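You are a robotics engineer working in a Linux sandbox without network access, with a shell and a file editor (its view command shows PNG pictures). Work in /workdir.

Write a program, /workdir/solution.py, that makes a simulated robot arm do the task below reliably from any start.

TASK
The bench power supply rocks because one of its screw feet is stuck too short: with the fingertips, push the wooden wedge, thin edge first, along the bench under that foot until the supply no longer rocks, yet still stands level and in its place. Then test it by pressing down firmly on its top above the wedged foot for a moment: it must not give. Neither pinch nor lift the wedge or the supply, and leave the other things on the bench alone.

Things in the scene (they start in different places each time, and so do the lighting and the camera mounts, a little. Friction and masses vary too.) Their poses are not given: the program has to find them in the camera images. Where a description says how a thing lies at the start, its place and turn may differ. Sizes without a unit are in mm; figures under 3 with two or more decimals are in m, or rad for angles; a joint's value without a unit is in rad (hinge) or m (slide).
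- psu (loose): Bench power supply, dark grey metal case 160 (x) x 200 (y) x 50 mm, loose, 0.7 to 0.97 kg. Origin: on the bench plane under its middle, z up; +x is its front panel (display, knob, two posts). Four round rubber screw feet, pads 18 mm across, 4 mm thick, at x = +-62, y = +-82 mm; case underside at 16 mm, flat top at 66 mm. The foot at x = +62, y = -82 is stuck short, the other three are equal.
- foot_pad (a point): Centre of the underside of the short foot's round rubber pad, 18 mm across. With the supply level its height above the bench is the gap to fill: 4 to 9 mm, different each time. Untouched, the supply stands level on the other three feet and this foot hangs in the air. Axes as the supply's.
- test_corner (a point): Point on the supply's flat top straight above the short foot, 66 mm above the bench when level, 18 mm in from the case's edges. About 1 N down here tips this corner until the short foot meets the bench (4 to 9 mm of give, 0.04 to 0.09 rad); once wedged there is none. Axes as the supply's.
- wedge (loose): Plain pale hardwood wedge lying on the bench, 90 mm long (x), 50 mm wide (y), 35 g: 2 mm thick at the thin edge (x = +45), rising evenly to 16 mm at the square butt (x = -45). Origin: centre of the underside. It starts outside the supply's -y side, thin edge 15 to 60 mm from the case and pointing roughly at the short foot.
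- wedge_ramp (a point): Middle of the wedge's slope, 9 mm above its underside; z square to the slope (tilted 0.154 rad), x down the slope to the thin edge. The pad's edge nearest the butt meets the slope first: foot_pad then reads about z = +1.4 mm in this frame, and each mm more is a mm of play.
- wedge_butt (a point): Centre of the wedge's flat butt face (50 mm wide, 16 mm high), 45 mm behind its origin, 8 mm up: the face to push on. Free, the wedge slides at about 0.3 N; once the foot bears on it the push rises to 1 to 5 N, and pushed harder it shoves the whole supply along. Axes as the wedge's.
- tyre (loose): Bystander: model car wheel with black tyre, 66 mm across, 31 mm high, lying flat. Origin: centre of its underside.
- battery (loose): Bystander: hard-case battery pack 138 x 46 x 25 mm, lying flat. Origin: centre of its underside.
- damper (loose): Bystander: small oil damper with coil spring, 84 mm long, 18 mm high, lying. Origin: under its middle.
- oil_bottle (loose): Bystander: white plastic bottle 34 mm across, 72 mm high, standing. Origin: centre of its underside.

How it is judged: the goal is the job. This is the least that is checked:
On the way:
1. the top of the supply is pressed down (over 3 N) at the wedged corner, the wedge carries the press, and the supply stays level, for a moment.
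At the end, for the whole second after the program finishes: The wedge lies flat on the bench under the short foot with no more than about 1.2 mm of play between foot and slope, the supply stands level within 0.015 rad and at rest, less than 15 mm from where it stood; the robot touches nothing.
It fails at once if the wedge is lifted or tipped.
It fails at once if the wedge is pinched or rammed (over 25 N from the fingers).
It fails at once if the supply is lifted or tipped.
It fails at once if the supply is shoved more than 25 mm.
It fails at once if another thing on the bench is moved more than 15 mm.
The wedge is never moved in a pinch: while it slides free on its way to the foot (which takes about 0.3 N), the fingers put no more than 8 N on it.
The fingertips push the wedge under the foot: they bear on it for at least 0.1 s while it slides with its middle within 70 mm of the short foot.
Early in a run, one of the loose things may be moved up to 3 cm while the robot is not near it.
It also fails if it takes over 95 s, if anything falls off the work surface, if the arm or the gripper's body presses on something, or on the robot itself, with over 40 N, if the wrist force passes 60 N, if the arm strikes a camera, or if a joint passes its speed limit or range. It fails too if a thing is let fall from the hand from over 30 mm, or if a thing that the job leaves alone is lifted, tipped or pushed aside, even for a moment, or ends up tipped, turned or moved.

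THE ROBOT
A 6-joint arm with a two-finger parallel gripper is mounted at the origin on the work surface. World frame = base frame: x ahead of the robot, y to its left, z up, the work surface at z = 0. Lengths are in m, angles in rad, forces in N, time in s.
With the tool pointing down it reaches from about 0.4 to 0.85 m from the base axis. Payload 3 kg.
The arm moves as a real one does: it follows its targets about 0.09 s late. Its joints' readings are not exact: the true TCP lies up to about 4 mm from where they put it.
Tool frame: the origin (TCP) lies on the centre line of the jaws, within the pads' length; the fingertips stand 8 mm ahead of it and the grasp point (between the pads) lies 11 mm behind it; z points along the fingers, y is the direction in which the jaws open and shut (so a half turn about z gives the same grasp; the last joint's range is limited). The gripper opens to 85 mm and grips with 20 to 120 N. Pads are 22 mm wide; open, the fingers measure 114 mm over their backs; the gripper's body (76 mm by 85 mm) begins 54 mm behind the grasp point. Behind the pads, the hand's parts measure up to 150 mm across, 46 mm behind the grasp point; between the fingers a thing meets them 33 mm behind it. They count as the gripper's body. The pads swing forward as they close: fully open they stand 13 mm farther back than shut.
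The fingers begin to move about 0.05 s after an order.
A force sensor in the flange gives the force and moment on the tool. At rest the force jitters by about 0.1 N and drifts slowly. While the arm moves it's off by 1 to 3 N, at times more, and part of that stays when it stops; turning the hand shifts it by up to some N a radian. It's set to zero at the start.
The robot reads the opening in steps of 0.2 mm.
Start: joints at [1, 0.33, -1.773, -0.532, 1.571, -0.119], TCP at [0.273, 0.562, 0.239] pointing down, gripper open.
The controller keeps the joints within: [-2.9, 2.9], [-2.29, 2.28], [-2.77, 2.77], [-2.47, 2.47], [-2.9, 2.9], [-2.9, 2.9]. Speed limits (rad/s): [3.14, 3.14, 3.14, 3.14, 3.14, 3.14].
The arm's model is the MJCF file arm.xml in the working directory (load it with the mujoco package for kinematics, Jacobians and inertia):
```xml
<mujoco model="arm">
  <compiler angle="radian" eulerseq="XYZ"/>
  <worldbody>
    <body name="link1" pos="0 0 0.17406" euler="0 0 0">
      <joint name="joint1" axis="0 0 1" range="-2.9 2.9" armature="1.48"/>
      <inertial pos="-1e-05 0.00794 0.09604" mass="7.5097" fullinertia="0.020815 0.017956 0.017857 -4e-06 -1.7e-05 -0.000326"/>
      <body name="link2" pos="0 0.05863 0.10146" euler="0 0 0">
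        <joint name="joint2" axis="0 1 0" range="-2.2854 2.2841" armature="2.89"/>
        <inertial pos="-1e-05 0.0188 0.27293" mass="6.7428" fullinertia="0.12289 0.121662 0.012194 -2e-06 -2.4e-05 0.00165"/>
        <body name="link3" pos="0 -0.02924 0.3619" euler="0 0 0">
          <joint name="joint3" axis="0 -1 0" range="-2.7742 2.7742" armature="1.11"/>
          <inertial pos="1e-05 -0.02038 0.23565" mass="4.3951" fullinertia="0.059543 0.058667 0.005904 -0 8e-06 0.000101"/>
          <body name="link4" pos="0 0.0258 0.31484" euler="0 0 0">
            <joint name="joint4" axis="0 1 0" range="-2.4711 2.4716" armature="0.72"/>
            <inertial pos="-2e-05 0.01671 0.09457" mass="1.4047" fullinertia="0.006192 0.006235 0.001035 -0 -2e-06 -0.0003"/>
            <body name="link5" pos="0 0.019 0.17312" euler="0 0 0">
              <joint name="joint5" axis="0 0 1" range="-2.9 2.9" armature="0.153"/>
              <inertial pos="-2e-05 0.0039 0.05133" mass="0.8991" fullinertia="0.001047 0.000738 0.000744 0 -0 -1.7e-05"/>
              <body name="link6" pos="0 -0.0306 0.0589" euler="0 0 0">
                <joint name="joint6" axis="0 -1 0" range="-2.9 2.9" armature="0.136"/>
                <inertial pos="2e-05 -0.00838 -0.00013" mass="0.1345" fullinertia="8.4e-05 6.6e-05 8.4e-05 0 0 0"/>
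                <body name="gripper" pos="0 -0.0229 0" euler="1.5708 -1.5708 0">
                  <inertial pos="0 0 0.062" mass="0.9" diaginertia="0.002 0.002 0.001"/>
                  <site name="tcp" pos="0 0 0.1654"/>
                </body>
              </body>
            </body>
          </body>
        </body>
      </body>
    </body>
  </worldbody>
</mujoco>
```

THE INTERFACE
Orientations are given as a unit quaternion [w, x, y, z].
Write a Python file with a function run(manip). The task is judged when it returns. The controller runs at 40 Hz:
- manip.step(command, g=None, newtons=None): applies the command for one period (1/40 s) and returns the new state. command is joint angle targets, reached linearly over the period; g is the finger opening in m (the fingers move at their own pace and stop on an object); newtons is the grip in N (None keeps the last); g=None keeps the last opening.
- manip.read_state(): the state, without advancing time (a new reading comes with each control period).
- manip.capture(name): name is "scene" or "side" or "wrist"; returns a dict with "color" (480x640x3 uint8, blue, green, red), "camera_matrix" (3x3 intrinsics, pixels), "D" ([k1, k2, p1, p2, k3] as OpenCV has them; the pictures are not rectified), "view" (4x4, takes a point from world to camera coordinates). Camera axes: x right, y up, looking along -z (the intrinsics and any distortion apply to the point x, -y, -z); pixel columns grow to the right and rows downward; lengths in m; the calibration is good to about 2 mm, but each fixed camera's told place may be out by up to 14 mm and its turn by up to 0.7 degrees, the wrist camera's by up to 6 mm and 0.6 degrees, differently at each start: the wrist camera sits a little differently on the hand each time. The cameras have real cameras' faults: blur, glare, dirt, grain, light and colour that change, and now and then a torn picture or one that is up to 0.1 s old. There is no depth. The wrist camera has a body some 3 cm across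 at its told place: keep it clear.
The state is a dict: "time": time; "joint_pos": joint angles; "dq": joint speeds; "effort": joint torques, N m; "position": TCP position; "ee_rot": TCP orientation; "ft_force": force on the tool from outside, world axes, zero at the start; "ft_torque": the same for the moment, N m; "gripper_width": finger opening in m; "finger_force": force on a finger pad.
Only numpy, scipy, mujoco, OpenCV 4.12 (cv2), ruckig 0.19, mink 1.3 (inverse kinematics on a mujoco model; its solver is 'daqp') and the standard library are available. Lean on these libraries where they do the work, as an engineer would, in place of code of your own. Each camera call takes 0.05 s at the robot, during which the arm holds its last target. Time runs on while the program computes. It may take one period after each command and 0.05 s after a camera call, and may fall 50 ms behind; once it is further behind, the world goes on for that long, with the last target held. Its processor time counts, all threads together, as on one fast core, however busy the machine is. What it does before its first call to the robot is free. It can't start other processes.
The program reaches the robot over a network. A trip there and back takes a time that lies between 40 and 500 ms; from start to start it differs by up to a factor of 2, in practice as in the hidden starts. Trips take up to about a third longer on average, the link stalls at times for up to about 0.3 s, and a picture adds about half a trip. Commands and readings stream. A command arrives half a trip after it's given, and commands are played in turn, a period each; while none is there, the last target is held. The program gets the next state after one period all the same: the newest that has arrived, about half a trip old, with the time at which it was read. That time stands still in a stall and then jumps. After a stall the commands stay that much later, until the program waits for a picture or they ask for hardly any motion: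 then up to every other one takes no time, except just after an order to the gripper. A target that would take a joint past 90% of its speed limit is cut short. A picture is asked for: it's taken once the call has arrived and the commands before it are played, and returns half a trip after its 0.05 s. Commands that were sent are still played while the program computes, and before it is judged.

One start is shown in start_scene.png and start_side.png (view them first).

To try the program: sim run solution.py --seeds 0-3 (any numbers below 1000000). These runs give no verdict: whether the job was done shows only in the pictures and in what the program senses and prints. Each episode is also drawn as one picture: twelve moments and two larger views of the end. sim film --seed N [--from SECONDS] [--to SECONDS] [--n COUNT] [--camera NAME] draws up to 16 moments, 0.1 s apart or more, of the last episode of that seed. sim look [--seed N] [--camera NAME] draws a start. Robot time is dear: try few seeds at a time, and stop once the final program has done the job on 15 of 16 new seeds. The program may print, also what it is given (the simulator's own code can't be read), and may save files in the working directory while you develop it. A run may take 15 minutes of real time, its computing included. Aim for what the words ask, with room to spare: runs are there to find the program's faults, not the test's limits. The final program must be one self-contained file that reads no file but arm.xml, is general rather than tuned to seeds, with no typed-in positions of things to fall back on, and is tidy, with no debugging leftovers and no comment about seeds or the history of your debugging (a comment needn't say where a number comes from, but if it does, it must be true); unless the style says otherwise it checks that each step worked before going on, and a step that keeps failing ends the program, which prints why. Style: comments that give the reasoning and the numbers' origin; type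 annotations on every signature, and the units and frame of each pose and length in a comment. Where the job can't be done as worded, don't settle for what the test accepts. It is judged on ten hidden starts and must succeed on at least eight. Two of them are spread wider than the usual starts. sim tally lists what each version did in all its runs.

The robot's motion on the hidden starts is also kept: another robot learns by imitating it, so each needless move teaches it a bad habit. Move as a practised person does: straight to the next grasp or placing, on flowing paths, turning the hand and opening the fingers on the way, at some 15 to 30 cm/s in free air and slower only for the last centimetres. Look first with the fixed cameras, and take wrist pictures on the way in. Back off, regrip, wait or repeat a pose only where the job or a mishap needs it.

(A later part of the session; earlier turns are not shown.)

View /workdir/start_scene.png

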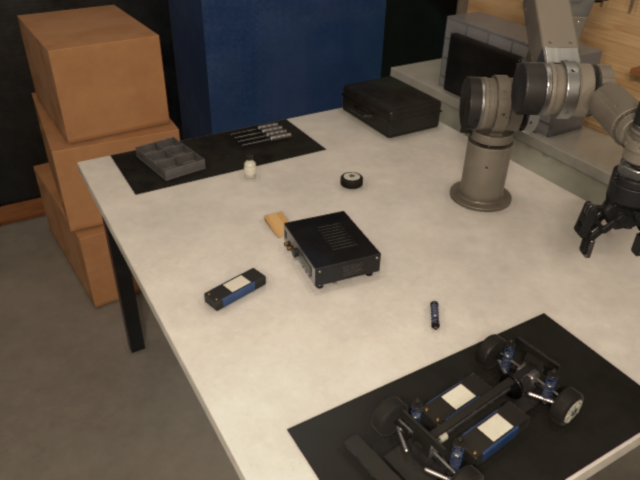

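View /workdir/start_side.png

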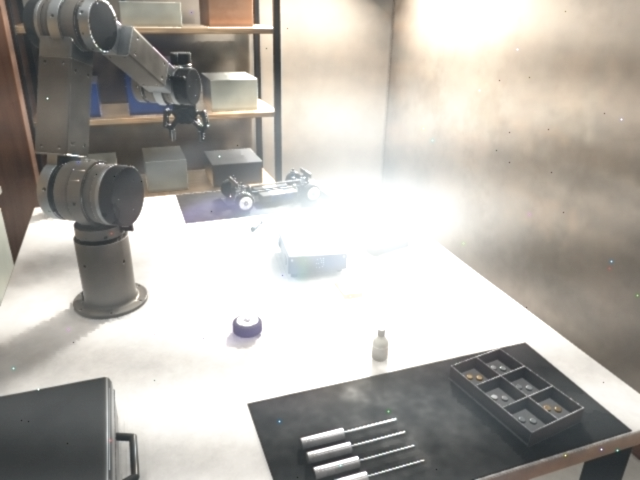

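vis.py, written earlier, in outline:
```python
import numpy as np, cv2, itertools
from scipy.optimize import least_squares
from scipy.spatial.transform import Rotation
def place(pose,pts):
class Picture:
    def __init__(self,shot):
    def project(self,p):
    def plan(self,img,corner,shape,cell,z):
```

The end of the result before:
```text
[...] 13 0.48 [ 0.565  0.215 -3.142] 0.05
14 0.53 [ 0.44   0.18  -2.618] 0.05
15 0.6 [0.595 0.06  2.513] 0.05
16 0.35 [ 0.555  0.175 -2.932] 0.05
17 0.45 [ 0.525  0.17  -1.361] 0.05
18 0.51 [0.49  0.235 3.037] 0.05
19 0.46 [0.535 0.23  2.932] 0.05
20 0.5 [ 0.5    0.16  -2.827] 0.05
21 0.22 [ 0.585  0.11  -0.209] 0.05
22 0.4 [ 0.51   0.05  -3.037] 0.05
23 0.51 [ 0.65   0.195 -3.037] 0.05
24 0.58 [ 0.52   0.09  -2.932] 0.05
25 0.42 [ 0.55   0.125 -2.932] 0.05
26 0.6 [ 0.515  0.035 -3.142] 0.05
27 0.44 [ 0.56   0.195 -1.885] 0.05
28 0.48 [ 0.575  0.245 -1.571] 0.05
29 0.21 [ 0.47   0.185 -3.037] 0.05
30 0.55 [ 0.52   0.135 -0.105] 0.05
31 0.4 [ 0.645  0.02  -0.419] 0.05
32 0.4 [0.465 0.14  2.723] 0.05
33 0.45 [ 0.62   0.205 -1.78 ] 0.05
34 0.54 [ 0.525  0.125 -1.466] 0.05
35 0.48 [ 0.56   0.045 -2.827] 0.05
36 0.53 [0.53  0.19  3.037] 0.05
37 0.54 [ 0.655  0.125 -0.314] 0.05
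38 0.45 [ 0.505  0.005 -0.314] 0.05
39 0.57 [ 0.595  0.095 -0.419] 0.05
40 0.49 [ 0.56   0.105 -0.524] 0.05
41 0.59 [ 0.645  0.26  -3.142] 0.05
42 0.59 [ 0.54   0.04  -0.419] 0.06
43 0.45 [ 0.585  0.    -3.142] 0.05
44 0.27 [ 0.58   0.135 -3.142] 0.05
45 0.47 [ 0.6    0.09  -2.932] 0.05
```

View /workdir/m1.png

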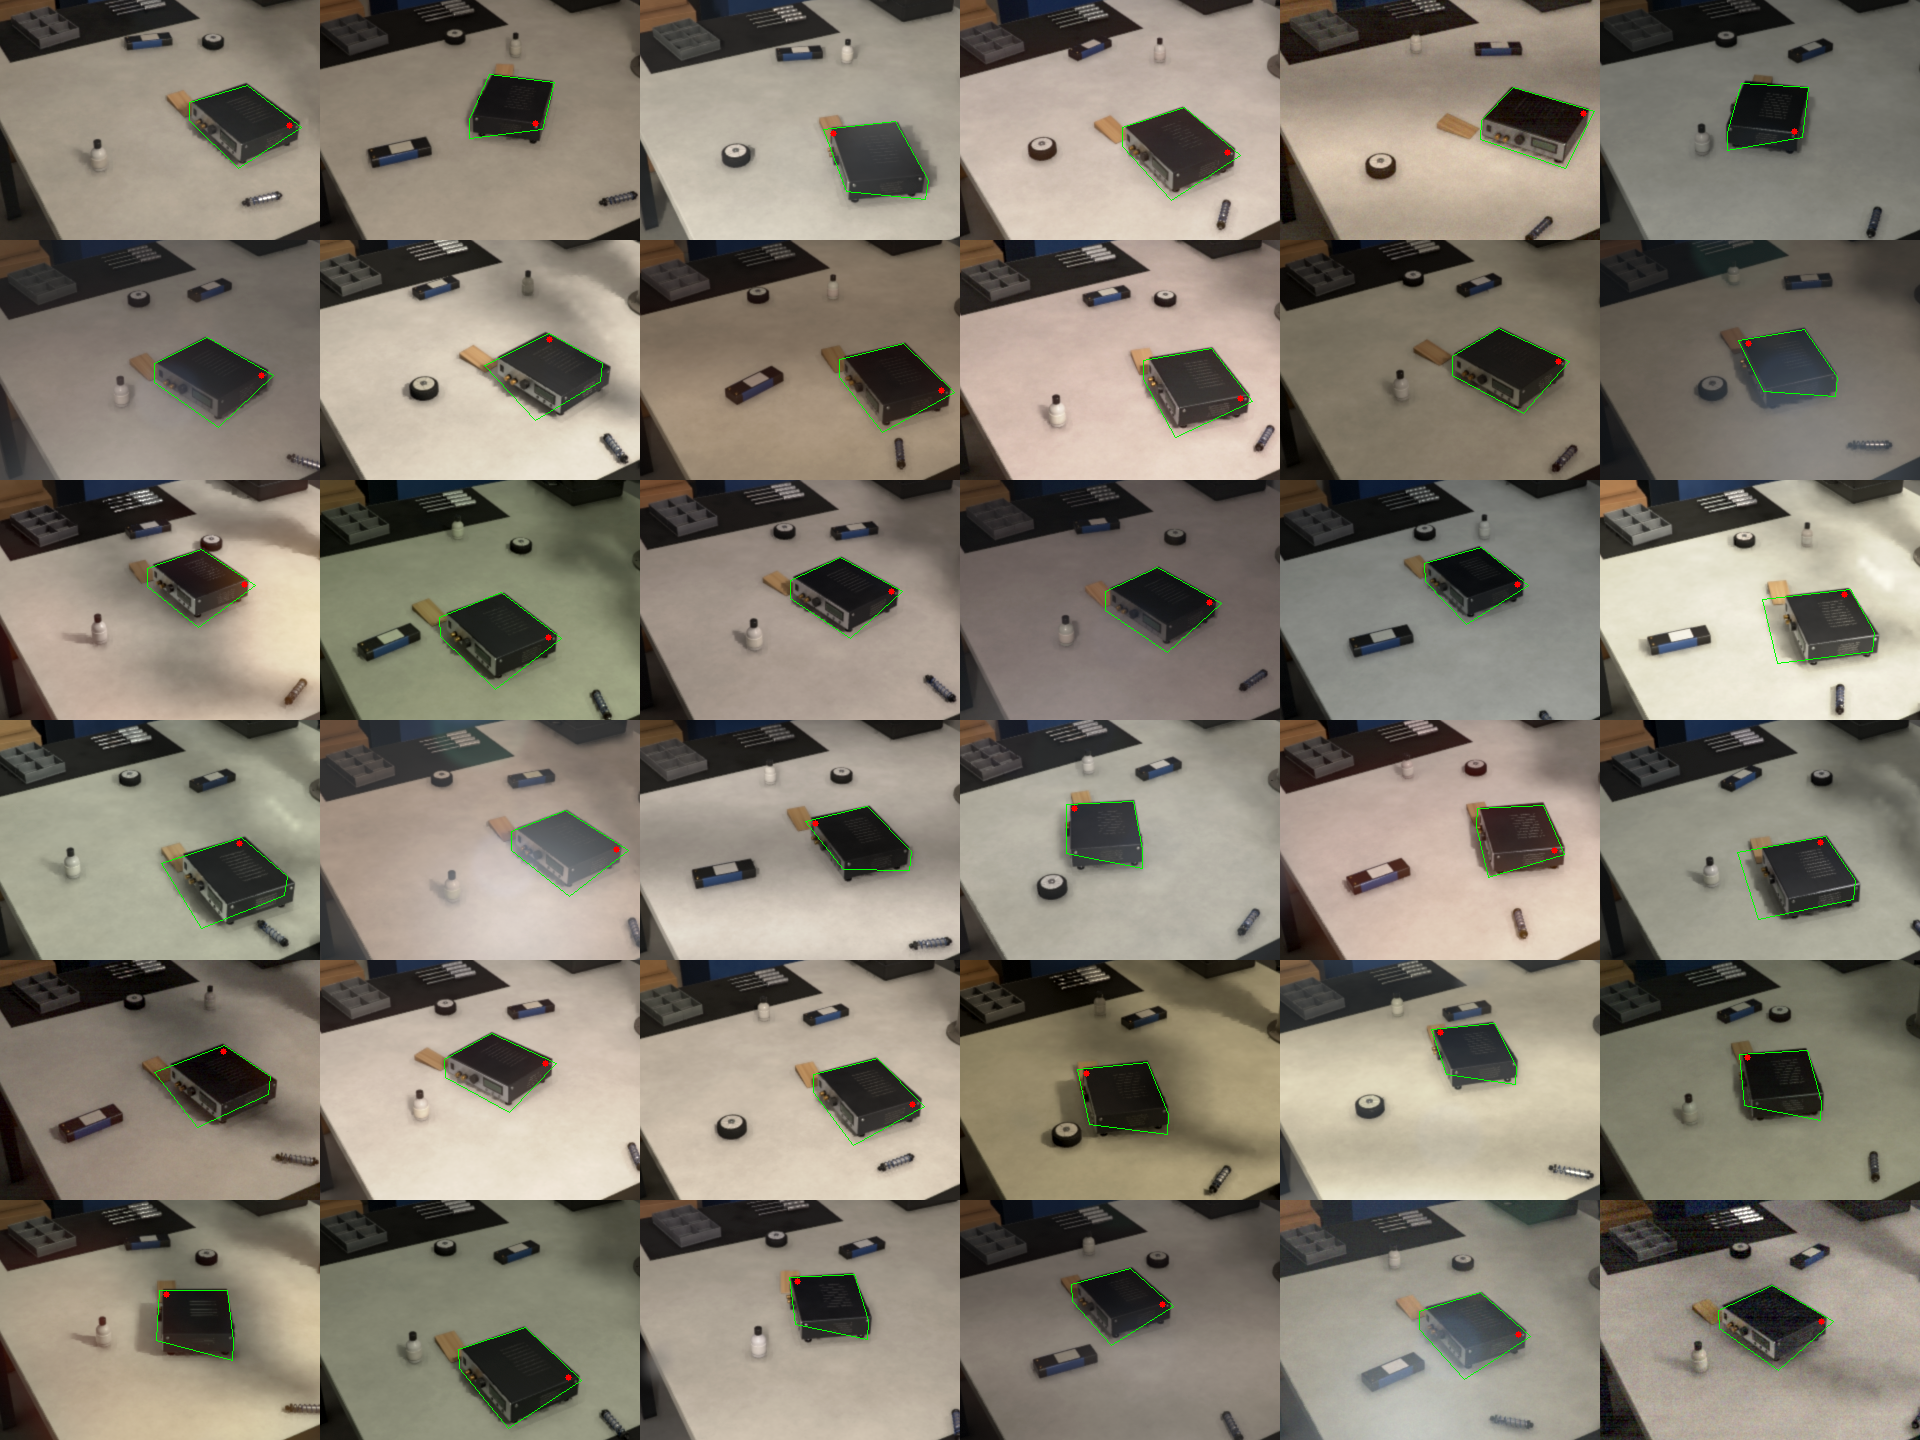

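```bash
cd /workdir; cat >> vis.py <<'E'
def hullmask(pic,pts,grow=0):
    m=np.zeros(pic.dark.shape,np.uint8)
    h=cv2.convexHull(pic.project(pts).round().astype(np.int32))
    cv2.fillConvexPoly(m,h,1)
    if grow: cv2.polylines(m,[h],True,1,2*grow+1)
    return m>0
ZONE=np.array(list(itertools.product((.0,.124),(-.115,-.25),(.008,))))
def coarse(p):
    v,pose=search(p,p.dark,CASE,CASE_TOP,(0.62,0.05),(.25,.33),np.radians(np.arange(-90,90,6)),.005,.02)
    out=[]
    for k in range(2):
        v,q=search(p,p.dark,CASE,CASE_TOP,pose[:2],(.03,.03),pose[2]+k*np.pi/2+np.radians(np.arange(-10,11,2)),.003,.012)
        free=~hullmask(p,place(q,CASE),1)
        for h in range(2):
            r=q+[0,0,h*np.pi]
            zone=hullmask(p,place(r,ZONE))
            w=p.wood[zone&free]
            ring=hullmask(p,place(r,ZONE),8)&free
            base=np.percentile(p.wood[ring],30)
            top=np.sort(w)[-40:].mean()-base if len(w) else 0
            out.append((v,top,1-len(w)/zone.sum(),r))
    return out
E
cat > t_scene.py <<'E'
from vis import *
import pickle,glob,time
cv2.setNumThreads(1)
o=pickle.load(open(glob.glob('data/p0*')[0],'rb'))
ims=[]
for i in range(10,46):
    sh=dict(o['scene']); sh['color']=cv2.imread(f'looks/s{i}.png')
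    t=time.process_time()
    p=Picture(sh)
    out=coarse(p); out.sort(key=lambda o:-o[1]); pose=out[0][3]
    print(i,[tuple(float(round(x,2)) for x in o_[:3]) for o_ in out],pose.round(2),round(time.process_time()-t,2))
    im=sh['color'].copy()
    cv2.polylines(im,[cv2.convexHull(p.project(place(pose,CASE)).round().astype(np.int32))],True,(0,255,0))
    cv2.circle(im,p.project(place(pose,[.062,-.082,.066])).round().astype(int),3,(0,0,255),-1)
    ims.append(im[120:360,140:460])
cv2.imwrite('m1.png',np.vstack([np.hstack(ims[i:i+6]) for i in range(0,36,6)]))
E
python t_scene.py
```

View /workdir/m1.png

```text
10 [(0.36, 0.4000000059604645, 0.25), (0.25, 0.009999999776482582, 0.43), (0.36, 0.009999999776482582, 0.0), (0.25, 0.009999999776482582, 0.0)] [0.46 0.16 0.  ] 0.06
11 [(0.35, 0.4000000059604645, 0.56), (0.27, 0.009999999776482582, 0.0), (0.35, 0.009999999776482582, 0.0), (0.27, 0.009999999776482582, 0.03)] [ 0.53  0.06 -0.63] 0.06
12 [(0.19, 0.38999998569488525, 0.38), (0.19, 0.009999999776482582, 0.0), (0.17, 0.009999999776482582, 0.16), (0.17, 0.009999999776482582, 0.0)] [ 0.53  0.25 -0.38] 0.06
13 [(0.32, 0.46000000834465027, 0.24), (0.32, 0.2199999988079071, 0.0), (0.27, 0.009999999776482582, 0.0), (0.27, 0.009999999776482582, 0.35)] [0.57 0.22 0.03] 0.06
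14 [(0.39, 0.44999998807907104, 0.06), (0.35, 0.019999999552965164, 0.0), (0.39, 0.019999999552965164, 0.0), (0.35, 0.019999999552965164, 0.65)] [0.44 0.18 0.56] 0.05
15 [(0.42, 0.3799999952316284, 0.6), (0.31, 0.019999999552965164, 0.03), (0.42, 0.009999999776482582, 0.0), (0.31, 0.009999999776482582, 0.0)] [ 0.59  0.06 -0.7 ] 0.05
16 [(0.24, 0.3100000023841858, 0.18), (0.19, 0.019999999552965164, 0.0), (0.24, 0.019999999552965164, 0.0), (0.19, 0.009999999776482582, 0.49)] [0.55 0.18 0.24] 0.06
17 [(0.31, 0.4099999964237213, 0.16), (0.31, 0.019999999552965164, 0.0), (0.26, 0.009999999776482582, 0.0), (0.26, 0.009999999776482582, 0.51)] [0.51 0.18 0.24] 0.05
18 [(0.33, 0.3400000035762787, 0.28), (0.33, 0.11999999731779099, 0.0), (0.28, 0.019999999552965164, 0.0), (0.28, 0.009999999776482582, 0.32)] [0.49 0.24 6.14] 0.06
19 [(0.35, 0.3499999940395355, 0.31), (0.35, 0.15000000596046448, 0.0), (0.27, 0.019999999552965164, 0.0), (0.27, 0.009999999776482582, 0.24)] [0.53 0.21 6.11] 0.07
20 [(0.35, 0.3799999952316284, 0.15), (0.35, 0.009999999776482582, 0.0), (0.26, 0.009999999776482582, 0.0), (0.26, 0.009999999776482582, 0.53)] [0.5  0.16 0.28] 0.05
21 [(0.18, 0.23999999463558197, 0.37), (0.13, 0.05000000074505806, 0.0), (0.18, 0.03999999910593033, 0.0), (0.13, 0.009999999776482582, 0.22)] [ 0.58  0.11 -0.21] 0.06
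22 [(0.27, 0.3499999940395355, 0.26), (0.26, 0.03999999910593033, 0.0), (0.27, 0.019999999552965164, 0.0), (0.26, 0.019999999552965164, 0.43)] [0.51 0.05 0.07] 0.05
23 [(0.37, 0.4000000059604645, 0.24), (0.37, 0.019999999552965164, 0.0), (0.28, 0.009999999776482582, 0.0), (0.28, 0.009999999776482582, 0.36)] [0.65 0.17 0.1 ] 0.05
24 [(0.39, 0.4099999964237213, 0.2), (0.29, 0.009999999776482582, 0.0), (0.39, 0.009999999776482582, 0.0), (0.29, 0.009999999776482582, 0.49)] [0.52 0.09 0.21] 0.06
25 [(0.28, 0.3799999952316284, 0.2), (0.24, 0.019999999552965164, 0.0), (0.28, 0.009999999776482582, 0.0), (0.24, 0.009999999776482582, 0.48)] [0.55 0.12 0.21] 0.06
26 [(0.39, 0.46000000834465027, 0.29), (0.33, 0.019999999552965164, 0.0), (0.33, 0.009999999776482582, 0.42), (0.39, 0.009999999776482582, 0.0)] [0.52 0.04 0.03] 0.06
27 [(0.3, 0.41999998688697815, 0.34), (0.3, 0.14000000059604645, 0.0), (0.3, 0.029999999329447746, 0.21), (0.3, 0.009999999776482582, 0.0)] [0.55 0.22 6.  ] 0.05
28 [(0.3, 0.36000001430511475, 0.25), (0.3, 0.07000000029802322, 0.0), (0.27, 0.009999999776482582, 0.32), (0.27, 0.0, 0.0)] [ 0.56  0.26 -0.07] 0.05
29 [(0.14, 0.23999999463558197, 0.19), (0.14, 0.03999999910593033, 0.0), (0.11, 0.019999999552965164, 0.0), (0.11, 0.009999999776482582, 0.44)] [0.47 0.18 0.1 ] 0.05
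30 [(0.36, 0.44999998807907104, 0.32), (0.3, 0.009999999776482582, 0.0), (0.3, 0.009999999776482582, 0.3), (0.36, 0.009999999776482582, 0.0)] [ 0.52  0.13 -0.14] 0.05
31 [(0.31, 0.41999998688697815, 0.53), (0.31, 0.009999999776482582, 0.0), (0.22, 0.009999999776482582, 0.04), (0.22, 0.009999999776482582, 0.0)] [ 0.64  0.02 -0.42] 0.06
32 [(0.26, 0.4300000071525574, 0.0), (0.35, 0.41999998688697815, 0.43), (0.26, 0.019999999552965164, 0.17), (0.35, 0.019999999552965164, 0.0)] [0.47 0.11 1.19] 0.06
33 [(0.31, 0.23000000417232513, 0.33), (0.27, 0.009999999776482582, 0.19), (0.27, 0.009999999776482582, 0.0), (0.31, 0.009999999776482582, 0.0)] [0.6  0.2  6.11] 0.06
34 [(0.38, 0.46000000834465027, 0.22), (0.38, 0.029999999329447746, 0.0), (0.33, 0.019999999552965164, 0.0), (0.33, 0.019999999552965164, 0.44)] [0.51 0.14 0.1 ] 0.09
35 [(0.32, 0.38999998569488525, 0.17), (0.26, 0.029999999329447746, 0.0), (0.32, 0.009999999776482582, 0.0), (0.26, 0.009999999776482582, 0.54)] [0.56 0.04 0.31] 0.09
36 [(0.38, 0.44999998807907104, 0.26), (0.38, 0.009999999776482582, 0.0), (0.32, 0.009999999776482582, 0.0), (0.32, 0.009999999776482582, 0.37)] [ 0.53  0.19 -0.03] 0.09
37 [(0.36, 0.30000001192092896, 0.41), (0.3, 0.009999999776482582, 0.0), (0.3, 0.009999999776482582, 0.11), (0.36, 0.009999999776482582, 0.0)] [ 0.66  0.13 -0.31] 0.09
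38 [(0.3, 0.23999999463558197, 0.44), (0.22, 0.009999999776482582, 0.0), (0.3, 0.009999999776482582, 0.0), (0.22, 0.0, 0.21)] [ 0.5   0.   -0.28] 0.09
39 [(0.42, 0.3700000047683716, 0.45), (0.32, 0.05000000074505806, 0.0), (0.42, 0.019999999552965164, 0.0), (0.32, 0.009999999776482582, 0.11)] [ 0.59  0.09 -0.38] 0.09
40 [(0.37, 0.3700000047683716, 0.48), (0.3, 0.09000000357627869, 0.0), (0.3, 0.05000000074505806, 0.04), (0.37, 0.029999999329447746, 0.0)] [ 0.56  0.1  -0.49] 0.09
41 [(0.46, 0.41999998688697815, 0.24), (0.46, 0.029999999329447746, 0.0), (0.33, 0.009999999776482582, 0.0), (0.33, 0.0, 0.28)] [0.65 0.26 0.  ] 0.09
42 [(0.43, 0.4099999964237213, 0.48), (0.43, 0.009999999776482582, 0.0), (0.3, 0.009999999776482582, 0.13), (0.3, 0.009999999776482582, 0.0)] [ 0.54  0.04 -0.38] 0.09
43 [(0.31, 0.4000000059604645, 0.33), (0.26, 0.10000000149011612, 0.0), (0.31, 0.009999999776482582, 0.0), (0.26, 0.009999999776482582, 0.34)] [ 0.58 -0.    0.  ] 0.07
44 [(0.2, 0.3199999928474426, 0.27), (0.16, 0.05000000074505806, 0.0), (0.2, 0.019999999552965164, 0.0), (0.16, 0.019999999552965164, 0.34)] [0.58 0.13 0.  ] 0.05
45 [(0.34, 0.5199999809265137, 0.23), (0.34, 0.05999999865889549, 0.0), (0.28, 0.05000000074505806, 0.0), (0.28, 0.03999999910593033, 0.42)] [0.6  0.09 0.17] 0.05
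```

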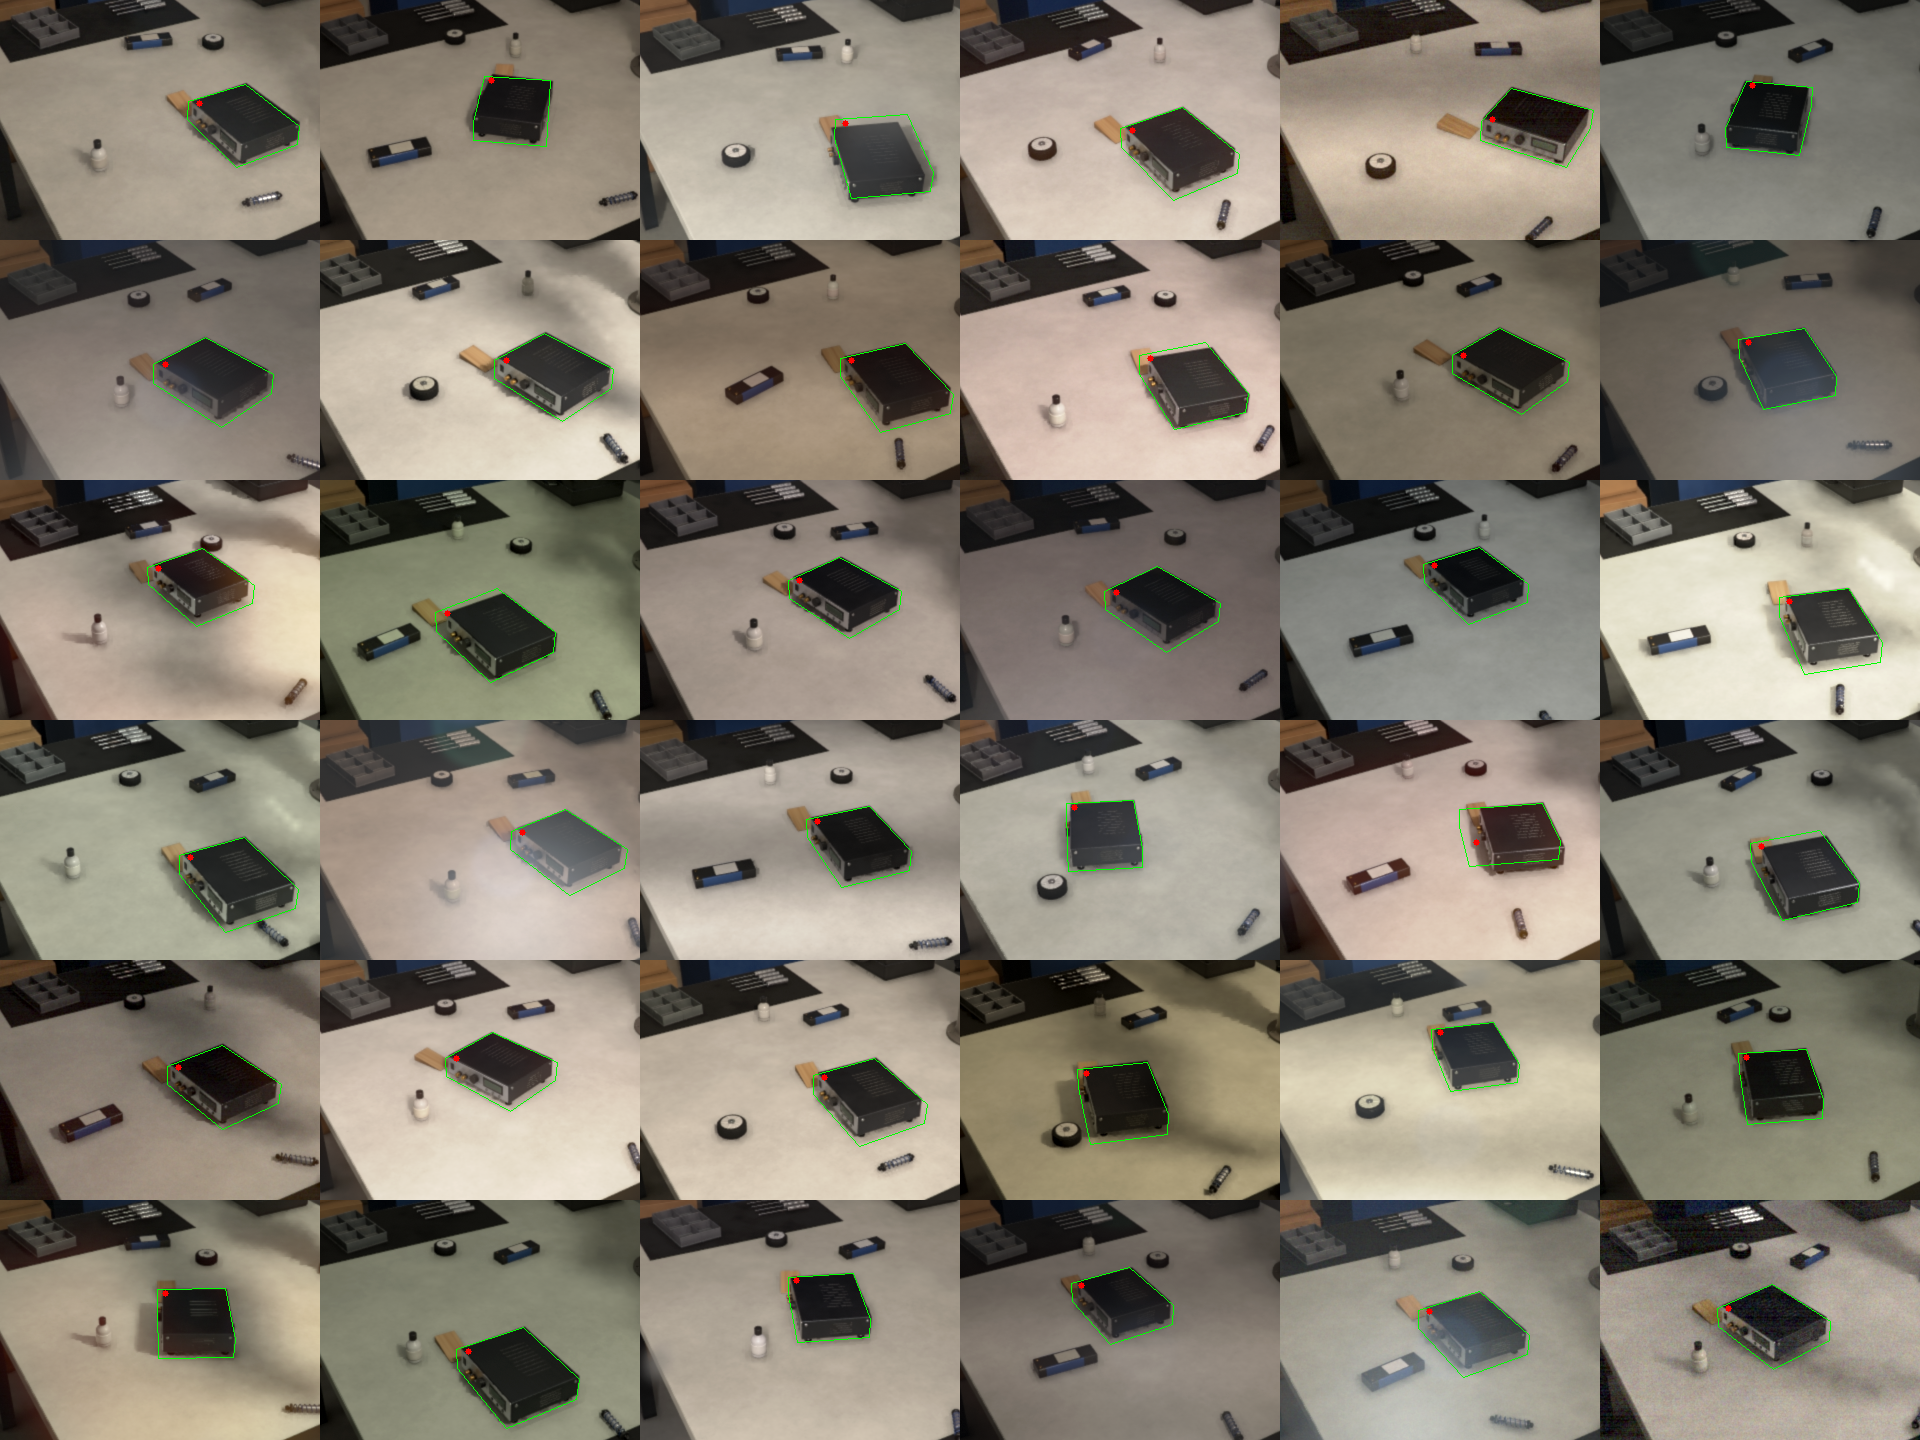

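```bash
cd /workdir; cat > mot.py <<'E'
import numpy as np, mujoco, mink, ruckig
from scipy.spatial.transform import Rotation, Slerp
DT=0.025
def hand(heading,lean):
    return Rotation.from_euler('ZYX',[heading,-lean,np.pi])
class Arm:
    def __init__(self,manip):
        self.manip=manip
        self.cfg=mink.Configuration(mujoco.MjModel.from_xml_path('arm.xml'))
        self.task=mink.FrameTask('tcp','site',1.0,0.3)
        self.limits=[mink.ConfigurationLimit(self.cfg.model)]
        self.state=manip.read_state()
        self.cfg.update(np.array(self.state['joint_pos']))
        self.rot=Rotation.from_quat(self.state['ee_rot'],scalar_first=True)
        self.tip=self.state['position']+self.rot.apply([0,0,.008])
        self.log=[];self.g=None;self.tag=''
    def step(self,tip,rot=None):
        self.tip=np.array(tip); self.rot=rot if rot is not None else self.rot
        self.task.set_target(mink.SE3(np.r_[self.rot.as_quat(scalar_first=True),self.tip-self.rot.apply([0,0,.008])]))
        for _ in range(2):
            self.cfg.integrate_inplace(mink.solve_ik(self.cfg,[self.task],DT,'daqp',1e-8,limits=self.limits),DT)
        self.state=self.manip.step(self.cfg.q,g=self.g); self.g=None
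        self.log.append((self.tag,self.tip.copy(),self.state))
    def hold(self,t):
        for _ in range(round(t/DT)): self.step(self.tip)
    def move(self,pts,rot,v=0.28,a=0.6):
        P=np.array([self.tip,*pts]); 
        from scipy.interpolate import BPoly
        u=np.linspace(0,1,200); C=BPoly(P[:,None,:],[0,1])(u)
        s=np.r_[0,np.cumsum(np.linalg.norm(np.diff(C,axis=0),axis=1))]
        inp=ruckig.InputParameter(1); inp.target_position=[s[-1]]; inp.max_velocity=[v]; inp.max_acceleration=[a]; inp.max_jerk=[4]
        tr=ruckig.Trajectory(1); ruckig.Ruckig(1).calculate(inp,tr)
        sl=Slerp([0,1],Rotation.concatenate([self.rot,rot]))
        for t in np.arange(DT,tr.duration+DT,DT):
            d=tr.at_time(min(t,tr.duration))[0][0]
            self.step([np.interp(d,s,c) for c in C.T],sl(np.clip(d/s[-1],0,1)))
E
cat > p1.py <<'E'
import pickle,time
def run(manip):
    arm=Arm(manip); out={}
    out['scene']=manip.capture('scene'); p=Picture(out['scene'])
    c=coarse(p); vm=max(o[0] for o in c)
    pose=max(c,key=lambda o:.5*o[0]/vm+o[1]+.2*o[2])[3]; print(pose); out['pose']=pose
    h=pose[2]+np.pi/2; rot=hand(h,0.29); d=np.array([np.cos(h),np.sin(h),0])
    tip=place(pose,[.062,-.17,.12])
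    arm.g=0.02
    arm.tag='go';arm.move([tip+[0,0,.1],tip],rot); arm.tag='h';arm.hold(.2)
    out['w1']=manip.capture('wrist'); out['s1']=manip.read_state();out['tip']=tip;out['rot']=rot.as_matrix();out['d']=d
    arm.tag='back';arm.move([place(pose,[.062,-.25,.085])],rot); arm.hold(.3)
    arm.tag='fast';arm.move([arm.tip+.05*d],rot,v=.05)
    arm.tag='slow';arm.move([arm.tip+.04*d],rot,v=.01); arm.tag='h2';arm.hold(1.)
    out['w2']=manip.capture('wrist'); out['s2']=manip.read_state()
    out['log']=arm.log; print(arm.cfg.q)
    pickle.dump(out,open(f'data/p1_{int(time.time()*1000)}.pkl','wb'))
E
cat vis.py mot.py p1.py > probe1.py; sim run probe1.py --seeds 1,21,29,32 || sim run probe1.py --seeds 20-23
```

```text
seed 1: ran (15.0 s)
  peaks (forces smoothed over 0.04 s; joint_speed as a share of its limit): {'wrist_N': 1.01, 'joint_speed': 0.27}
  printed:
    [0.53       0.073      0.20943951]
    [-0.321478    0.61174387 -1.8002765  -0.69126779  1.81995709 -2.12053055]
seed 21: ran (13.9 s)
  peaks (forces smoothed over 0.04 s; joint_speed as a share of its limit): {'wrist_N': 0.96, 'joint_speed': 0.22}
  printed:
    [ 0.577      0.092     -0.2443461]
    [-0.36176609  0.57854961 -2.01051682 -0.98332897  1.85874259 -1.6932856 ]
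seed 29: ran (14.66 s)
  peaks (forces smoothed over 0.04 s; joint_speed as a share of its limit): {'wrist_N': 2.08, 'joint_speed': 0.29}
  printed:
    [0.44       0.095      0.06981317]
    [-0.37680828  0.41028989 -2.22472703 -0.93604     1.83164974 -2.0342572 ]
seed 32: ran (14.64 s, 0.05 s of it while the program computed)
  peaks (forces smoothed over 0.04 s; joint_speed as a share of its limit): {'wrist_N': 1.1, 'joint_speed': 0.26}
  printed:
    [ 0.44        0.095      -0.41887902]
    [-0.49760276  0.3474359  -2.58422729 -1.33740708  1.85987254 -1.652938  ]
seed 1 drawn, picture: /workdir/pics/film_5_1.png
seed 21 drawn, picture: /workdir/pics/film_5_21.png
seed 29 drawn, picture: /workdir/pics/film_5_29.png
seed 32 drawn, picture: /workdir/pics/film_5_32.png
4 run
```

```bash
cd /workdir; python -c "import matplotlib" ; cat > plot.py <<'E'
import cv2,numpy as np
def plot(t,ys,w=940,h=300,title='',lim=None,marks=()):
    im=np.full((h,w,3),255,np.uint8); ys=np.array(ys); lo,hi=lim or (ys.min(),ys.max())
    X=lambda x:((np.array(x)-t[0])/(t[-1]-t[0])*(w-50)+45); Y=lambda y:(h-15-(np.array(y)-lo)/(hi-lo+1e-9)*(h-30))
    st=10**np.floor(np.log10(hi-lo+1e-9)); st=st/5 if (hi-lo)/st<2 else st/2 if (hi-lo)/st<5 else st
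    for v in np.arange(np.ceil(lo/st)*st,hi,st):
        cv2.line(im,(45,int(Y(v))),(w,int(Y(v))),(220,220,220));cv2.putText(im,f'{v:.3g}'if abs(v)>1e-9 else '0',(0,int(Y(v))+4),0,.4,(0,0,0))
    for v in range(int(np.ceil(t[0])),int(t[-1])+1): cv2.putText(im,str(v),(int(X(v)),h-2),0,.35,(0,0,0))
    for m,n in marks: cv2.line(im,(int(X(m)),0),(int(X(m)),h),(180,180,180)); cv2.putText(im,n,(int(X(m)),25),0,.4,(0,0,0))
    for y,c in zip(ys,[(0,0,255),(0,160,0),(255,0,0),(0,0,0),(255,0,255)]): cv2.polylines(im,[np.c_[X(t),Y(y)].astype(np.int32)],False,c)
    cv2.putText(im,title,(50,12),0,.45,(0,0,0)); return im
E
cat > t1.py <<'E'
import pickle,glob
from plot import *
O=[pickle.load(open(f,'rb')) for f in sorted(glob.glob('data/p1_*'))]
cv2.imwrite('m1.png',np.vstack([np.hstack([o[k]['color'] for k in('w1','w2')]) for o in O]))
rows=[]
for o in O:
    L=o['log'];t=np.arange(len(L))*.025;d=o['d'];B=np.array([d,np.cross([0,0,1],d),[0,0,1]])
    F=np.array([l[2]['ft_force'] for l in L])@B.T
    mk=[(t[i],L[i][0]) for i in range(1,len(L)) if L[i][0]!=L[i-1][0]]
    E=np.array([l[2]['position']+o['rot'][:,2]*.008-l[1] for l in L])@B.T*1000
    rows.append(np.hstack([plot(t,F.T,marks=mk),plot(t,E.T,lim=(-8,8),marks=mk)]))
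cv2.imwrite('m2.png',np.vstack(rows))
E
python t1.py
```

View /workdir/m1.png

View /workdir/m2.png

```text
Traceback (most recent call last):
  File "<string>", line 1, in <module>
    import matplotlib
ModuleNotFoundError: No module named 'matplotlib'
```

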